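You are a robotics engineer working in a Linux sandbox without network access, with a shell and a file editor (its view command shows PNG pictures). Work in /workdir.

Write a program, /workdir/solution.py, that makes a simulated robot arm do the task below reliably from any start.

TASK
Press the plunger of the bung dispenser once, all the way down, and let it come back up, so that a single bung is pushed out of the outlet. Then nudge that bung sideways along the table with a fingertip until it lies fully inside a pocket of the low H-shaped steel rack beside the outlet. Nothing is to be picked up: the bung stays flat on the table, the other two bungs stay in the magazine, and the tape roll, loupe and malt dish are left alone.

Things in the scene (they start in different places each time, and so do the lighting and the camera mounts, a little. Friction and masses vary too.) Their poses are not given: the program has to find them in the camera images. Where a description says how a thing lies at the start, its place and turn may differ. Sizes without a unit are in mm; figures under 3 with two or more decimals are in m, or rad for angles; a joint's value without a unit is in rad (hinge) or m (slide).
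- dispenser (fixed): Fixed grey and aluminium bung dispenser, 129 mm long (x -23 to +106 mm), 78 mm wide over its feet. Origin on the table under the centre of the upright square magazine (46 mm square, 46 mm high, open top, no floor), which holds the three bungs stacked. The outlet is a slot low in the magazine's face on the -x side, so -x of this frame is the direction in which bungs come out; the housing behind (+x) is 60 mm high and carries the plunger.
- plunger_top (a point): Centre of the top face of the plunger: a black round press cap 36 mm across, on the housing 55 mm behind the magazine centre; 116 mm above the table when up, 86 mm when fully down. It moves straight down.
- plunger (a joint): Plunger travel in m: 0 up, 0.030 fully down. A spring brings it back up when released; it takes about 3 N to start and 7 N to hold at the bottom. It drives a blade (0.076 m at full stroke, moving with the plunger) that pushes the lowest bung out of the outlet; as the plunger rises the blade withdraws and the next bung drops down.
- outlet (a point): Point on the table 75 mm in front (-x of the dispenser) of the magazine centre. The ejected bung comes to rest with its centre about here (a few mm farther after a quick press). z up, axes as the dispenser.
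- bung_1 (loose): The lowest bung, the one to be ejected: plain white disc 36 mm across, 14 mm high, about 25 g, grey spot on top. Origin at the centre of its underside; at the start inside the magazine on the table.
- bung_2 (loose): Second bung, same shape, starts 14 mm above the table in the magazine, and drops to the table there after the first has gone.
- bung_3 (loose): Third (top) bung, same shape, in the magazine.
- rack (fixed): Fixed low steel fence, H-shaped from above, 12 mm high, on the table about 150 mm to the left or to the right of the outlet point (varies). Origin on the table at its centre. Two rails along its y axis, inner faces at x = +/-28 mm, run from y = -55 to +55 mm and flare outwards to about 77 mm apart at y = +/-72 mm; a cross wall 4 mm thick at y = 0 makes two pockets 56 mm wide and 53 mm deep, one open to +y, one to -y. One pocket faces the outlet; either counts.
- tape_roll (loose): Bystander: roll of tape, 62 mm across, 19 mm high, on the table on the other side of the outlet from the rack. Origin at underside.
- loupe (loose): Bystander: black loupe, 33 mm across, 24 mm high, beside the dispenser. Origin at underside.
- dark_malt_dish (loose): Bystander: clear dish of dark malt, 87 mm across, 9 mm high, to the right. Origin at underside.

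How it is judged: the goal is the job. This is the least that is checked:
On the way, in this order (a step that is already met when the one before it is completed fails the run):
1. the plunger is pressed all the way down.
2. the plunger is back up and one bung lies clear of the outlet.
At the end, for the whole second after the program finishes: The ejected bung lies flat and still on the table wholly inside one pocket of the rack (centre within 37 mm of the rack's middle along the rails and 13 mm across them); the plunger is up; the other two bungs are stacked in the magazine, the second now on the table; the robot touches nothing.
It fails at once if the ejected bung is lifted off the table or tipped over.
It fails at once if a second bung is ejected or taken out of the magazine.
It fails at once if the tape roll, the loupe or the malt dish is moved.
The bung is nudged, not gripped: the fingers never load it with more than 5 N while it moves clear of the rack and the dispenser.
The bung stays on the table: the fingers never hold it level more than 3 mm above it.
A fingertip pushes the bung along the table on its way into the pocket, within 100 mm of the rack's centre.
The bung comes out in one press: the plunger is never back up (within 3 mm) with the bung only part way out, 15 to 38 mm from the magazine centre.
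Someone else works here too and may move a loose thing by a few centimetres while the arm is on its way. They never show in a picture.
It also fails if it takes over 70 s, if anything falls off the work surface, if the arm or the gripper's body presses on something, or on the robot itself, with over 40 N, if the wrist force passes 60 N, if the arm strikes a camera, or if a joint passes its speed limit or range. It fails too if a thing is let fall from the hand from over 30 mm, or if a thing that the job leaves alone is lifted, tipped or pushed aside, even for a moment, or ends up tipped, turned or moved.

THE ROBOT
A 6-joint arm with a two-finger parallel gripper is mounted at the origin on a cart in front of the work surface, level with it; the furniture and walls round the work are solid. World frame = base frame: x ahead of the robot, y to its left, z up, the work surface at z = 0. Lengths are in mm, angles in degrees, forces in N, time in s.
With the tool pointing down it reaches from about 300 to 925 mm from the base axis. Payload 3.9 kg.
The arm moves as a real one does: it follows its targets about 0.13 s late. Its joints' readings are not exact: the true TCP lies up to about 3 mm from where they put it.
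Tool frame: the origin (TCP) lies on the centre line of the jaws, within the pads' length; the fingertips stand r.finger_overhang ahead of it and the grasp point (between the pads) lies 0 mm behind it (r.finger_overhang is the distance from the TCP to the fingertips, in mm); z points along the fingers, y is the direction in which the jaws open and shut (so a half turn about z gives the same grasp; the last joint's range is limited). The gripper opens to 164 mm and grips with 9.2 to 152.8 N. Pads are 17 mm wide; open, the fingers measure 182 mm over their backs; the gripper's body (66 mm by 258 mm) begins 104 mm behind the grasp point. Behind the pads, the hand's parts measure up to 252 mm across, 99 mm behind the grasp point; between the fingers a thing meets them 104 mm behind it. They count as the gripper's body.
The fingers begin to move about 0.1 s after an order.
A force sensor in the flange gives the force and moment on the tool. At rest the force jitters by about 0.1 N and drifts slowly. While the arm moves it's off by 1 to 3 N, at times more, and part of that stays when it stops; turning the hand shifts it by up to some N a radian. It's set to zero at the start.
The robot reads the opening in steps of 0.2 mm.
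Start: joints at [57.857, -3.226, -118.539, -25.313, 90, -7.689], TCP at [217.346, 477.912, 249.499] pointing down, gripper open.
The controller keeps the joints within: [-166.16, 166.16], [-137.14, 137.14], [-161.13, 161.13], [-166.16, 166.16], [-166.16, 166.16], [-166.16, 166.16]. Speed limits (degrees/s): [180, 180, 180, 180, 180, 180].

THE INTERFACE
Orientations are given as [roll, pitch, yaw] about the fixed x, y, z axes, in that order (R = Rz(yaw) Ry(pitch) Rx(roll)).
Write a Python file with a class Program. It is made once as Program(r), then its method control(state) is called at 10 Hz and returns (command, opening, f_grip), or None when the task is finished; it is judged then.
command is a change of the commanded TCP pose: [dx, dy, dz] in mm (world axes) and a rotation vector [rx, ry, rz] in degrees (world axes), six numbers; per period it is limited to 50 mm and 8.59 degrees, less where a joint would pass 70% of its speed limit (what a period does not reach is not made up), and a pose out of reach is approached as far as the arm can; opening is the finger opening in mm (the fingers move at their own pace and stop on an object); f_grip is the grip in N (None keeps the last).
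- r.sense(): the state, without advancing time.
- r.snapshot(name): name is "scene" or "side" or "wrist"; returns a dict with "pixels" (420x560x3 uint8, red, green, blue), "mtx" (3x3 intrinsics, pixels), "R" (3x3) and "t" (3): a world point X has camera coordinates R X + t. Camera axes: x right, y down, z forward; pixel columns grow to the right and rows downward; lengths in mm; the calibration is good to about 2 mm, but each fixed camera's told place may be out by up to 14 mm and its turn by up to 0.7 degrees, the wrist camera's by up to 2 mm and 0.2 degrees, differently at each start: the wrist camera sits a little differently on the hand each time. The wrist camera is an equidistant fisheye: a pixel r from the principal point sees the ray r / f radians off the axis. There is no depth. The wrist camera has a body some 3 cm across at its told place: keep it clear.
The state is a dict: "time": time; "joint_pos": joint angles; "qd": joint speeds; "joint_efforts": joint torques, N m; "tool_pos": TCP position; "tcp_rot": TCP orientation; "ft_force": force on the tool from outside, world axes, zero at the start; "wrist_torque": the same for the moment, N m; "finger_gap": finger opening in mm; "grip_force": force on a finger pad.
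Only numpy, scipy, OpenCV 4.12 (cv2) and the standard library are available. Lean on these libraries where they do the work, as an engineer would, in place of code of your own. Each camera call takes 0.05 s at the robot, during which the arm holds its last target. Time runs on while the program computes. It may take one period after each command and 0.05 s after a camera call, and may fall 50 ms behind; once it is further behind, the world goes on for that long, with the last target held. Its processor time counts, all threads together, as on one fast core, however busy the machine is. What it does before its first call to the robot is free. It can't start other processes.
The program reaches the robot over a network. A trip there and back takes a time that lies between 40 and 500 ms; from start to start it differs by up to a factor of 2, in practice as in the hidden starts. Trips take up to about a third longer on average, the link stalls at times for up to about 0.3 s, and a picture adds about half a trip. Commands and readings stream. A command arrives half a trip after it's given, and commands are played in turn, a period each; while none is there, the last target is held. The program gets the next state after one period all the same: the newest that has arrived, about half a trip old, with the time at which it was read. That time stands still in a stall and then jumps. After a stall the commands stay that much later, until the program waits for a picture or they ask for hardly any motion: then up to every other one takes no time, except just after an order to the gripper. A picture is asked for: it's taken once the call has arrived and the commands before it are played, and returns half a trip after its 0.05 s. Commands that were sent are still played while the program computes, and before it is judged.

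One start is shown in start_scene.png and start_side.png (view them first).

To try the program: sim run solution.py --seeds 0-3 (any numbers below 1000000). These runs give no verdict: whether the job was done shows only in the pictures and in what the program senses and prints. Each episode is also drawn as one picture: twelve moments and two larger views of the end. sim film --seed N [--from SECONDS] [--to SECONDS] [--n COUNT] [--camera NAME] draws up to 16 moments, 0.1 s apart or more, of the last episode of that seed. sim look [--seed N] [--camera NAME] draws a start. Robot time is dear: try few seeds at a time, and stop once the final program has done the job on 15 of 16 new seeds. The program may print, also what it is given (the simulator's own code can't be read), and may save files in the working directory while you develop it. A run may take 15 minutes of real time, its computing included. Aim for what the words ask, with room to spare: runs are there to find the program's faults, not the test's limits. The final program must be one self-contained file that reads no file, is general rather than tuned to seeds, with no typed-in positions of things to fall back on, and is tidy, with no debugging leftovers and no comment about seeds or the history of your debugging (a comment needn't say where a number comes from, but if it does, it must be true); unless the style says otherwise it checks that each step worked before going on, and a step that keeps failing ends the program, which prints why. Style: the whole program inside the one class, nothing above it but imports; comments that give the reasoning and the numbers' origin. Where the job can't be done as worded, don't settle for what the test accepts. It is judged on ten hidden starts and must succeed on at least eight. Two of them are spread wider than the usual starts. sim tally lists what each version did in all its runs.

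View /workdir/start_scene.png

View /workdir/start_side.png

```bash
cd /workdir; ls -la; sim --help; sim run --help; sim look --help; sim film --help; nproc; python3 -V
```

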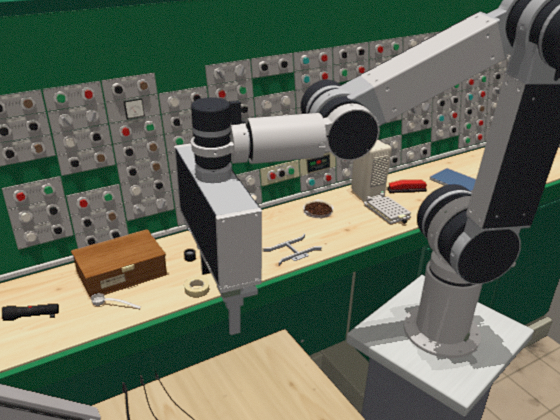

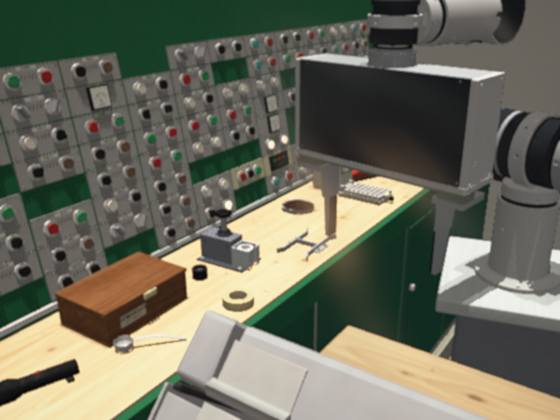

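```text
total 748
drwxr-xr-x  3 agent agent   4096 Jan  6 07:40 .
drwxr-xr-x 23 root  root    4096 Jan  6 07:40 ..
drwxr-xr-x  2 agent agent   4096 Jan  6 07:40 pics
-rw-r--r--  1 agent agent 437250 Jan  1  1970 start_scene.png
-rw-r--r--  1 agent agent 312023 Jan  1  1970 start_side.png
usage: sim [-h] {run,look,film,tally} ...

positional arguments:
  {run,look,film,tally}

options:
  -h, --help            show this help message and exit
usage: sim run [-h] [--seeds SEEDS] [--film] program

positional arguments:
  program

options:
  -h, --help     show this help message and exit
  --seeds SEEDS
  --film
usage: sim look [-h] [--seed SEED] [--camera CAMERA]

options:
  -h, --help       show this help message and exit
  --seed SEED
  --camera CAMERA
usage: sim film [-h] [--seed SEED] [--from START] [--to STOP] [--n N]
                [--camera CAMERA]

options:
  -h, --help       show this help message and exit
  --seed SEED
  --from START
  --to STOP
  --n N
  --camera CAMERA
4
Python 3.13.15
```

```bash
cd /workdir; for s in 0 1 2 3; do sim look --seed $s; done; sim look --seed 0 --camera wrist; ls pics; sim tally
```

```text
picture: /workdir/pics/look_1.png
picture: /workdir/pics/look_2.png
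picture: /workdir/pics/look_3.png
picture: /workdir/pics/look_4.png
picture: /workdir/pics/look_5.png
look_1.png
look_2.png
look_3.png
look_4.png
look_5.png
no runs yet
```

View /workdir/pics/look_1.png

View /workdir/pics/look_2.png

View /workdir/pics/look_3.png

View /workdir/pics/look_4.png

View /workdir/pics/look_5.png

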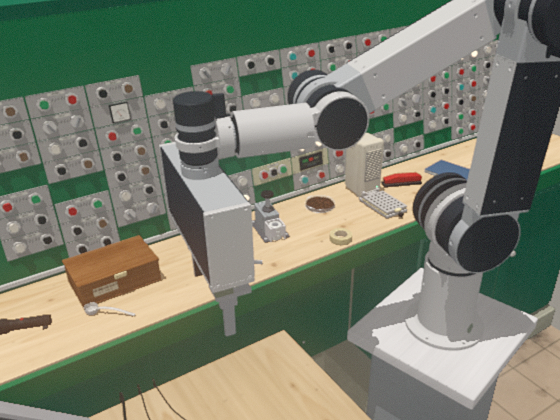

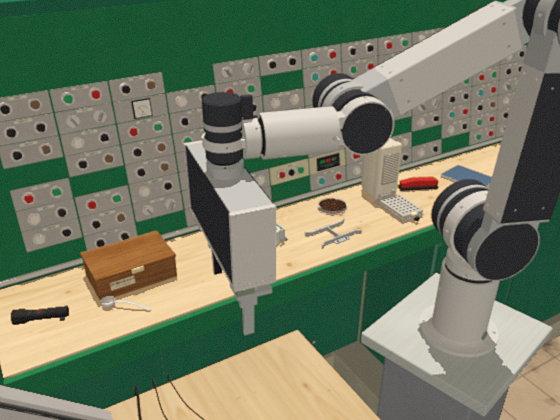

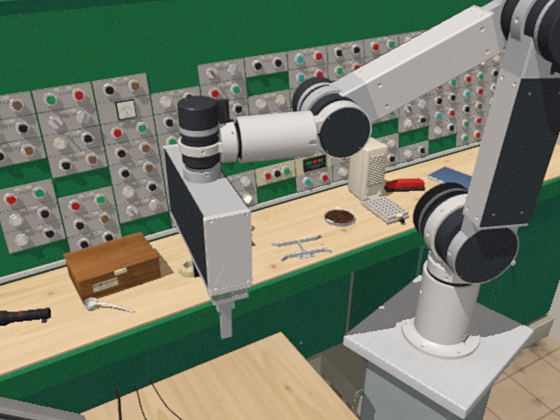

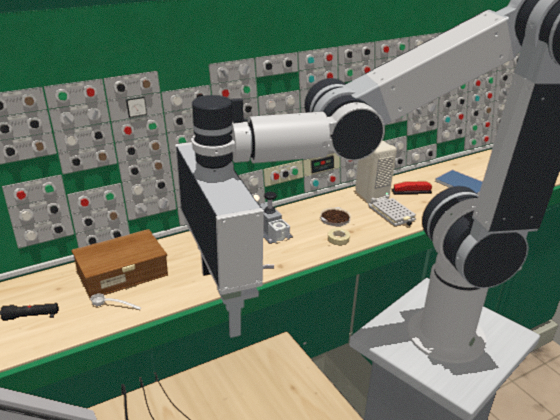

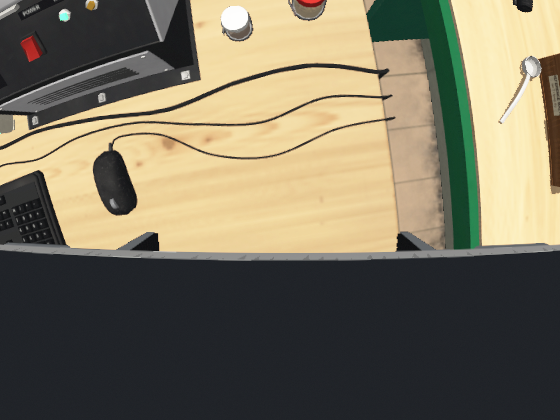

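```bash
cd /workdir; mkdir -p dev; cat > dev/p0.py <<'E'
import numpy as np, pickle
class Program:
    def __init__(s,r):
        s.r=r
    def control(s,st):
        np.set_printoptions(precision=3,suppress=True)
        print(st, s.r.finger_overhang, [a for a in dir(s.r) if not a.startswith('_')])
        d={}
        for n in ('scene','side','wrist'):
            p=s.r.snapshot(n); d[n]=p
            print(n,p.keys(),p['mtx'],p['R'],p['t'],-np.array(p['R']).T@p['t'], s.r.sense()['time'])
        d['st']=st
        pickle.dump(d,open('/workdir/dev/p0.pkl','wb'))
        return None
E
sim run dev/p0.py --seeds 0; ls dev pics
```

```text
seed 0: ran (1.67 s)
  peaks (forces smoothed over 0.04 s; joint_speed as a share of its limit): {'wrist_N': 0.05, 'joint_speed': 0.0}
  printed:
    {'time': 0.0, 'joint_pos': array([  57.856,   -3.208, -118.573,  -25.289,   90.   ,   -7.693]), 'qd': array([ 0.048, -0.026, -0.107, -0.074, -0.083, -0.   ]), 'joint_efforts': array([  0.043, -26.645,  29.509,  -7.839,  -0.021,   0.021]), 'tool_pos': array([217.148, 477.57 , 248.925]), 'tcp_rot': array([-179.99 ,    0.075,   65.549]), 'ft_force': array([0., 0., 0.]), 'wrist_torque': array([-0.   , -0.001,  0.   ]), 'grip_force': 0.0, 'finger_gap': 164.052} 11.0 ['PlanningError', 'finger_overhang', 'sense', 'snapshot']
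    scene dict_keys(['pixels', 'mtx', 'R', 't']) [[569.322   0.    270.889]
     [  0.    569.322 217.785]
     [  0.      0.      1.   ]] [[-0.738 -0.675 -0.024]
     [-0.335  0.397 -0.854]
     [ 0.586 -0.622 -0.519]] [ 375.575  230.262 1285.365] [-399.192  961.807  872.819] 0.1
    side dict_keys(['pixels', 'mtx', 'R', 't']) [[589.061   0.    276.597]
     [  0.    589.061 210.824]
     [  0.      0.      1.   ]] [[-0.942 -0.336 -0.01 ]
     [-0.11   0.336 -0.935]
     [ 0.317 -0.88  -0.354]] [ 492.962  125.612 1222.055] [  90.323 1198.62   554.402] 0.2083
    wrist dict_keys(['pixels', 'mtx', 'R', 't']) [[361.637   0.    289.402]
     [  0.    361.637 211.613]
     [  0.      0.      1.   ]] [[ 0.911 -0.413 -0.001]
     [-0.405 -0.894  0.189]
     [-0.079 -0.172 -0.982]] [-10.363 489.698 575.689] [253.535 532.667 472.562] 0.3583
1 run
dev:
p0.pkl
p0.py

pics:
look_1.png
look_2.png
look_3.png
look_4.png
look_5.png
```

```bash
cd /workdir; cat > dev/ortho.py <<'E'
import numpy as np, cv2, pickle
def proj(p,X,fish):
    c=X@np.array(p['R']).T+p['t']; K=np.array(p['mtx'])
    if fish:
        r=np.hypot(c[...,0],c[...,1]); k=np.arctan2(r,c[...,2])/np.maximum(r,1e-9)
    else: k=1/c[...,2]
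    return np.stack([K[0,0]*c[...,0]*k+K[0,2],K[1,1]*c[...,1]*k+K[1,2]],-1)
def ortho(p,fish,x0,x1,y0,y1,z=0,s=1,grid=True):
    xs=np.arange(x1,x0,-s); ys=np.arange(y1,y0,-s)
    X,Y=np.meshgrid(xs,ys,indexing='ij')
    uv=proj(p,np.stack([X,Y,0*X+z],-1),fish).astype(np.float32)
    im=cv2.remap(p['pixels'][...,::-1].copy(),uv[...,0],uv[...,1],cv2.INTER_CUBIC)
    if grid:
      for x in range(-1000,1500,100):
        r=int((x1-x)/s); cv2.line(im,(0,r),(20,r),(255,0,0)); cv2.putText(im,str(x),(20,r),0,.4,(255,0,0))
        c=int((y1-x)/s); cv2.line(im,(c,0),(c,20),(255,0,0)); cv2.putText(im,str(x),(c,30),0,.4,(255,0,0))
    return im
if __name__=='__main__':
    d=pickle.load(open('dev/p0.pkl','rb'))
    cv2.imwrite('dev/o.png',np.vstack([ortho(d[n],0,300,800,-600,700) for n in('scene','side')]))
E
python3 dev/ortho.py; sim look --seed 0 --camera side
```

View /workdir/dev/o.png

```text
picture: /workdir/pics/look_6.png
```

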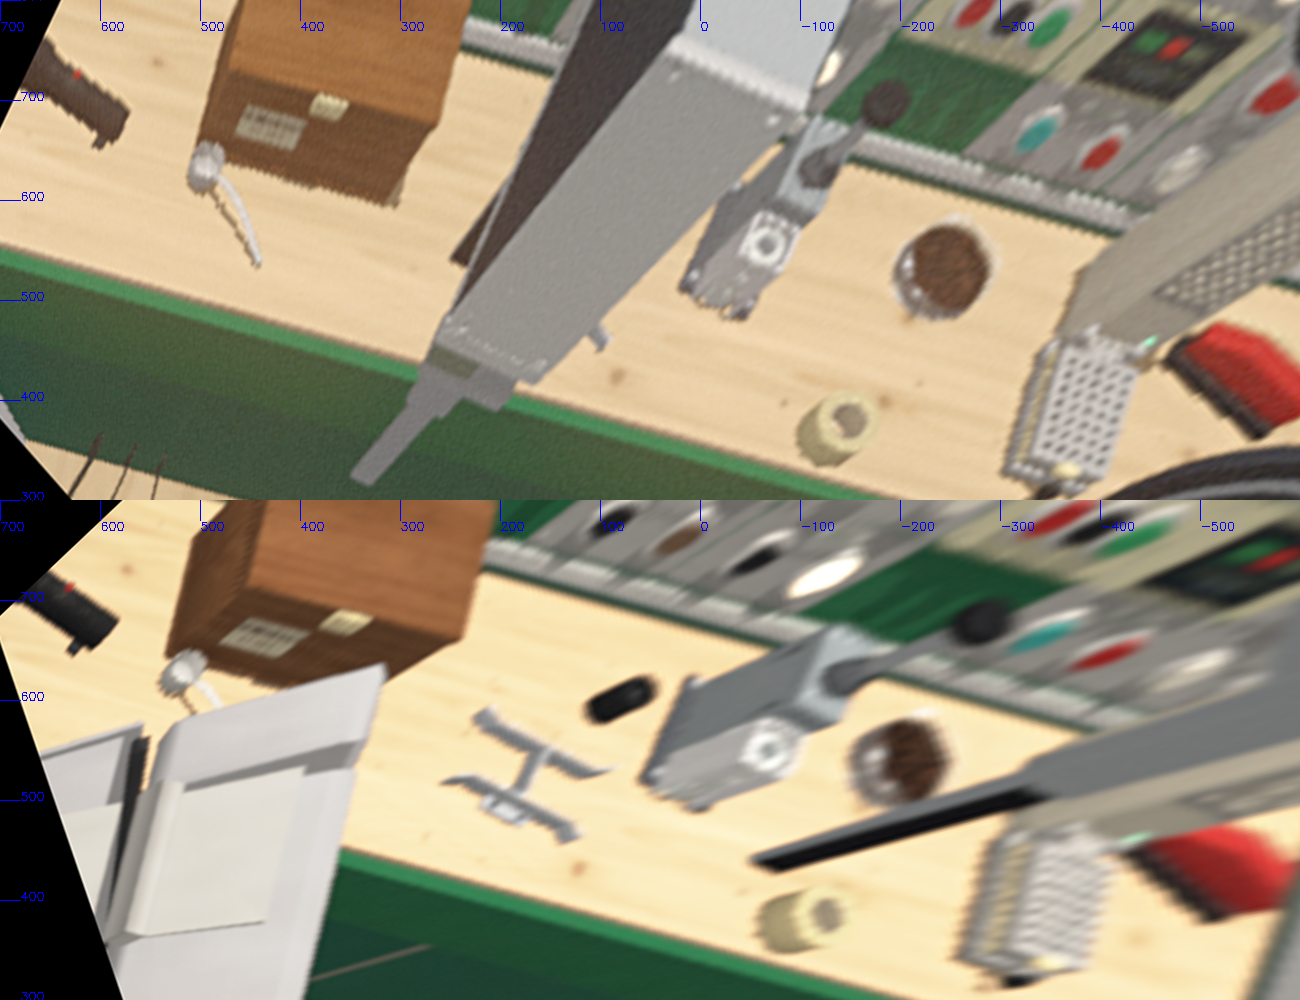

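```bash
cd /workdir; python3 -c "
import pickle,cv2,numpy as np
d=pickle.load(open('dev/p0.pkl','rb'))
cv2.imwrite('dev/o.png',np.vstack([cv2.resize(d[n]['pixels'][...,::-1],None,fx=2,fy=2,interpolation=cv2.INTER_CUBIC)[:700] for n in('scene','side')]))"
```

View /workdir/dev/o.png

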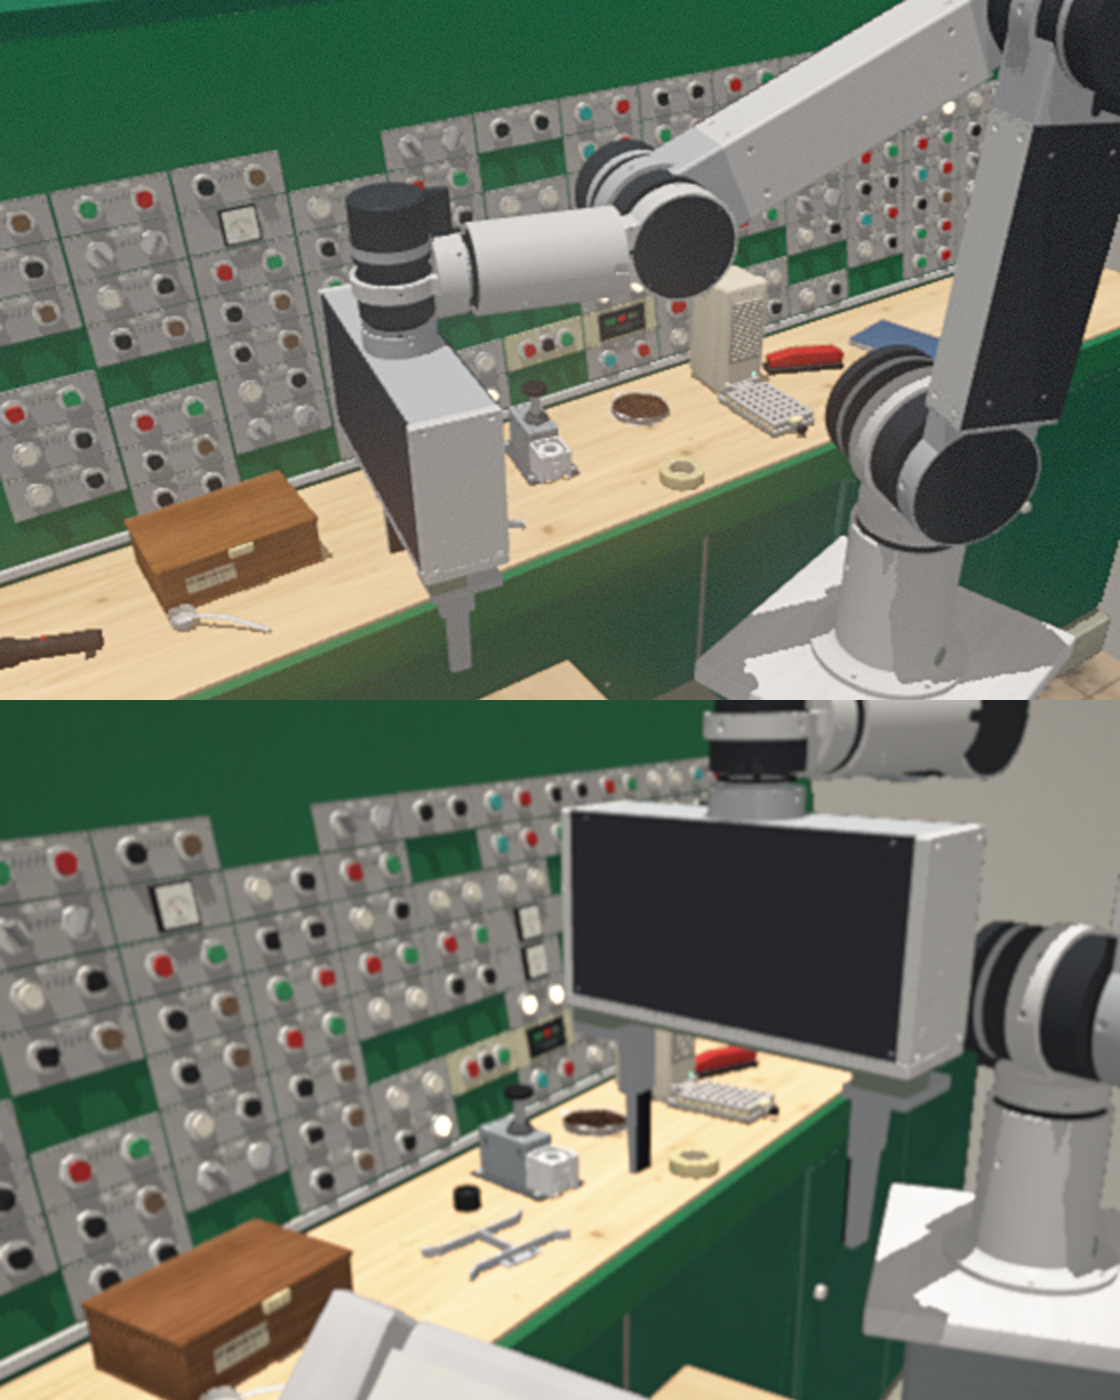

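```bash
cd /workdir; cat > dev/tri.py <<'E'
import pickle,cv2,numpy as np
d=pickle.load(open('dev/p0.pkl','rb'))
P=[np.array(d[n]['mtx'])@np.c_[d[n]['R'],d[n]['t']] for n in('scene','side')]
n=np.array([np.cos(np.radians(-15)),np.sin(np.radians(-15)),0])
for nm,a,b in [('corner',(278,151),(209,817)),('corner2',(382,131),(311,804)),('red',(225,273),(161,965)),('red2',(145,422),(79,1171)),('red3',(529,351),(472,1069)),('red4',(643,350),(567,1068)),('red5',(623,106),(524,798)),('cap',(534,388),(518,1092)),('bung',(550,449),(555,1155)),('box',(278,472),(256,1220)),('box2',(317,517),(351,1252))]:
    X=cv2.triangulatePoints(P[0],P[1],np.array(a)/2-.25,(np.array(b)-[0,700])/2-.25)[:,0];X=X[:3]/X[3];print(nm,X.round(),(X@n).round())
E
python3 dev/tri.py
```

```text
corner [871. 108. 419.] 814.0
corner2 [835. -41. 419.] 817.0
red [868. 220. 283.] 782.0
red2 [875. 372. 118.] 748.0
red3 [ 707. -188.   61.] 732.0
red4 [ 643. -396.    3.] 723.0
red5 [ 715. -423.  392.] 800.0
cap [601. -86.  74.] 603.0
bung [541. -52.  10.] 536.0
box [762. 257.  30.] 670.0
box2 [633. 290.  31.] 536.0
```

```bash
cd /workdir; cat > dev/p1.py <<'E'
import numpy as np, pickle, time
from scipy.spatial.transform import Rotation as Rot
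class Program:
    def __init__(s,r):
        s.r=r; s.g=None; s.log=[]; s.pics=[]
    def control(s,st):
        s.st=st
        if s.g is None:
            s.p=np.array(st['tool_pos']); s.R=Rot.from_euler('xyz',st['tcp_rot'],degrees=True); s.g=s.run()
        s.log.append((st,s.p.copy()))
        c=next(s.g,None)
        return None if c is None else (c,0,20)
    def move(s,p,yaw,v=250):
        d=np.array(p)-s.p; R=Rot.from_euler('xyz',[180,0,yaw],degrees=True); w=(R*s.R.inv()).as_rotvec(degrees=True)
        n=int(max(np.linalg.norm(d)/v*15,np.linalg.norm(w)/4,4))
        u=np.linspace(0,1,n+1); u=np.diff(3*u**2-2*u**3)
        for k in u:
            s.p=s.p+d*k
            yield list(np.r_[d*k,w*k])
        s.R=R
        for _ in range(3): yield [0]*6
    def run(s):
        for p in [(400,0,280),(440,0,160)]:
            yield from s.move(p,-15,350)
            t=s.st['time']
            q=s.r.snapshot('wrist'); q['st']=s.r.sense(); s.pics.append(q); print(t,q['st']['time'],q['st']['tool_pos'],q['st']['tcp_rot'],q['st']['ft_force'])
        pickle.dump((s.pics,s.log),open('/workdir/dev/a_%d.pkl'%time.time_ns(),'wb'))
E
sim run dev/p1.py --seeds 0-5; ls dev
cat > dev/show.py <<'E'
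import sys,pickle,cv2,numpy as np,glob
fs=sorted(glob.glob(sys.argv[1]))
cv2.imwrite('dev/o.png',np.vstack([np.hstack([p['pixels'][:270,:,::-1] for p in pickle.load(open(f,'rb'))[0]]) for f in fs]))
E
python3 dev/show.py 'dev/a_*'
```

View /workdir/dev/o.png

```text
seed 0: ran (4.78 s)
  peaks (forces smoothed over 0.04 s; joint_speed as a share of its limit): {'wrist_N': 3.62, 'joint_speed': 0.42}
  printed:
    2.3833 2.5417 [399.97757831   0.60013056 280.44254507] [-1.79995331e+02 -5.82628365e-02 -1.49856344e+01] [ 6.14856722 -7.94283826 -0.59397101]
    3.3417 3.4583 [ 4.40697932e+02 -3.46982393e-02  1.61350798e+02] [ 1.79997716e+02 -1.50595742e-01 -1.50432790e+01] [ 6.03591059 -8.03156102  0.54880548]
seed 1: ran (4.8 s)
  peaks (forces smoothed over 0.04 s; joint_speed as a share of its limit): {'wrist_N': 3.62, 'joint_speed': 0.42}
  printed:
    2.375 2.5333 [399.98944607   0.51851514 280.48493533] [ 1.79987069e+02 -6.13004599e-02 -1.49832477e+01] [-7.35482282  1.57142469 -0.18678878]
    3.3333 3.475 [ 4.40696097e+02 -1.29339486e-03  1.61350284e+02] [ 1.79995022e+02 -1.51044730e-01 -1.50305944e+01] [-7.0666449   0.67480839  0.45844297]
seed 2: ran (4.74 s)
  peaks (forces smoothed over 0.04 s; joint_speed as a share of its limit): {'wrist_N': 3.62, 'joint_speed': 0.42}
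  printed:
    2.3833 2.5 [400.0146979    0.61981848 280.4660913 ] [-1.79991413e+02 -6.21430852e-02 -1.49776544e+01] [-2.76866297 -0.80950654 -0.17572281]
    3.3083 3.425 [ 4.40757057e+02 -1.89351472e-02  1.61400360e+02] [-1.79997788e+02 -1.55535157e-01 -1.50396056e+01] [-1.9506755  -1.65463764  0.55396612]
seed 3: ran (4.8 s)
  peaks (forces smoothed over 0.04 s; joint_speed as a share of its limit): {'wrist_N': 3.62, 'joint_speed': 0.42}
  printed:
    2.3667 2.5167 [400.03327819   0.57612547 280.51185293] [ 1.79997690e+02 -6.72317756e-02 -1.49847899e+01] [-0.18235519 -2.39549449 -0.74912781]
    3.325 3.4667 [4.40720655e+02 1.17992300e-02 1.61345664e+02] [ 1.79998098e+02 -1.47899049e-01 -1.50331669e+01] [-0.39810475 -2.41264917 -0.43348654]
seed 4: ran (4.82 s)
  peaks (forces smoothed over 0.04 s; joint_speed as a share of its limit): {'wrist_N': 3.62, 'joint_speed': 0.4}
  printed:
    2.3667 2.525 [400.02196829   0.62870143 280.49905877] [-1.79997063e+02 -6.61528534e-02 -1.49787209e+01] [0.34875008 5.92249111 0.26797499]
    3.325 3.4833 [4.40718747e+02 1.69467575e-02 1.61370112e+02] [ 1.79997944e+02 -1.55051815e-01 -1.50369391e+01] [1.42010278 5.46892713 0.56670756]
seed 5: ran (4.78 s)
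  peaks (forces smoothed over 0.04 s; joint_speed as a share of its limit): {'wrist_N': 3.62, 'joint_speed': 0.42}
  printed:
    2.375 2.5333 [400.04617326   0.54096913 280.47215625] [ 1.79995168e+02 -5.97586407e-02 -1.49834723e+01] [ 3.7448485  -1.58476984  0.51924287]
    3.3417 3.4583 [4.40721392e+02 1.88452258e-02 1.61347576e+02] [-1.79993398e+02 -1.46302191e-01 -1.50396068e+01] [ 3.58103353 -2.01446302  0.00884356]
seed 0 drawn, picture: /workdir/pics/film_7_0.png
seed 1 drawn, picture: /workdir/pics/film_7_1.png
seed 2 drawn, picture: /workdir/pics/film_7_2.png
seed 3 drawn, picture: /workdir/pics/film_7_3.png
seed 4 drawn, picture: /workdir/pics/film_7_4.png
seed 5 drawn, picture: /workdir/pics/film_7_5.png
6 run
a_1799221446731157172.pkl
a_1799221446804021054.pkl
a_1799221446885909952.pkl
a_1799221447083080843.pkl
a_1799221452283616863.pkl
a_1799221452357899156.pkl
o.png
ortho.py
p0.pkl
p0.py
p1.py
tri.py
```

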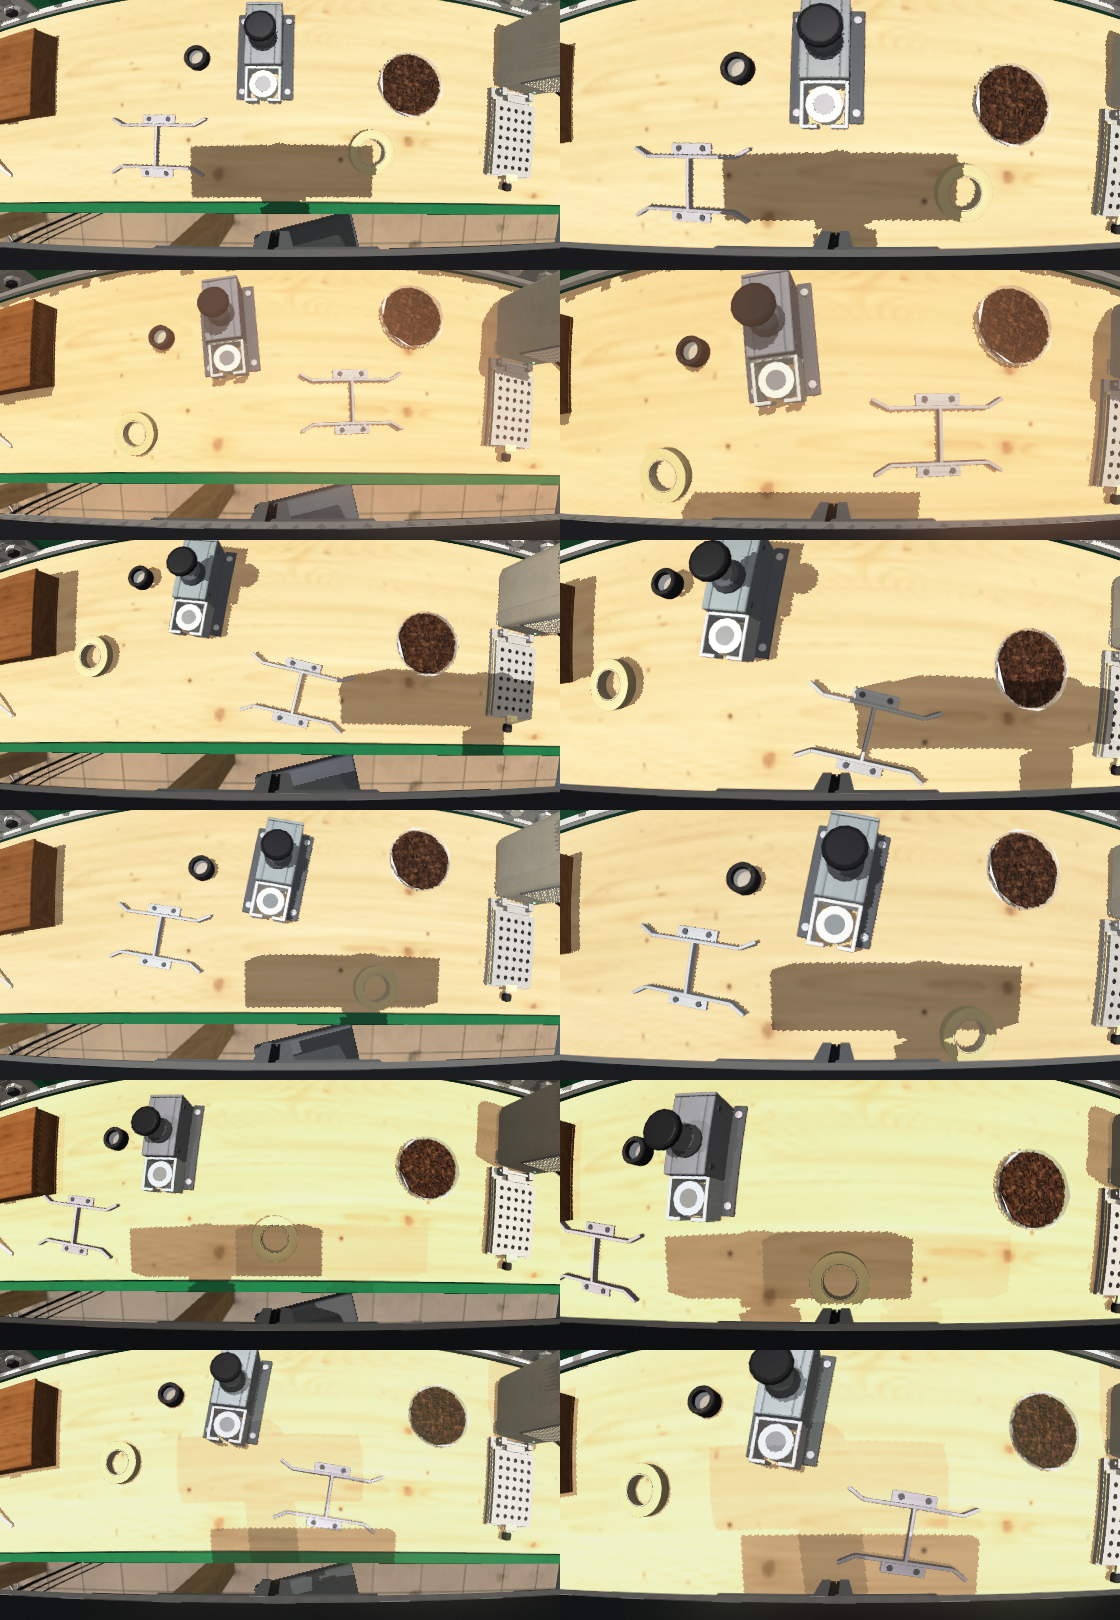

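```bash
cd /workdir; cat > dev/v1.py <<'E'
import sys,pickle,cv2,numpy as np,glob
sys.path.insert(0,'dev')
from ortho import *
rows=[]
for f in sorted(glob.glob('dev/a_*')):
    p=pickle.load(open(f,'rb'))[0][0]
    im=ortho(p,1,350,660,-280,330,z=12,grid=False).astype(np.float32)
    y=((im[...,2]+im[...,1])/2-im[...,0])/((im[...,2]+im[...,1])/2+10)
    y2=((im[...,1])-im[...,0])/(im[...,1]+10)
    rows.append(np.hstack([im,np.repeat(np.clip(y*500+50,0,255)[...,None],3,2)]))
    print(np.median(y),np.median(y2))
cv2.imwrite('dev/o.png',np.vstack(rows))
p=pickle.load(open(sorted(glob.glob('dev/a_*'))[0],'rb'))[0][1]
a=ortho(p,1,400,640,-60,280,z=12,s=.3,grid=False)
cv2.imwrite('dev/o2.png',a)
E
python3 dev/v1.py
```

View /workdir/dev/o.png

View /workdir/dev/o2.png

```text
0.25896415 0.23140496
0.28942117 0.25833333
0.26043737 0.23333333
0.25150904 0.22175732
0.2392638 0.24193548
0.2112676 0.216
[ WARN:0@0.114] global loadsave.cpp:1063 imwrite_ Unsupported depth image for selected encoder is fallbacked to CV_8U.
```

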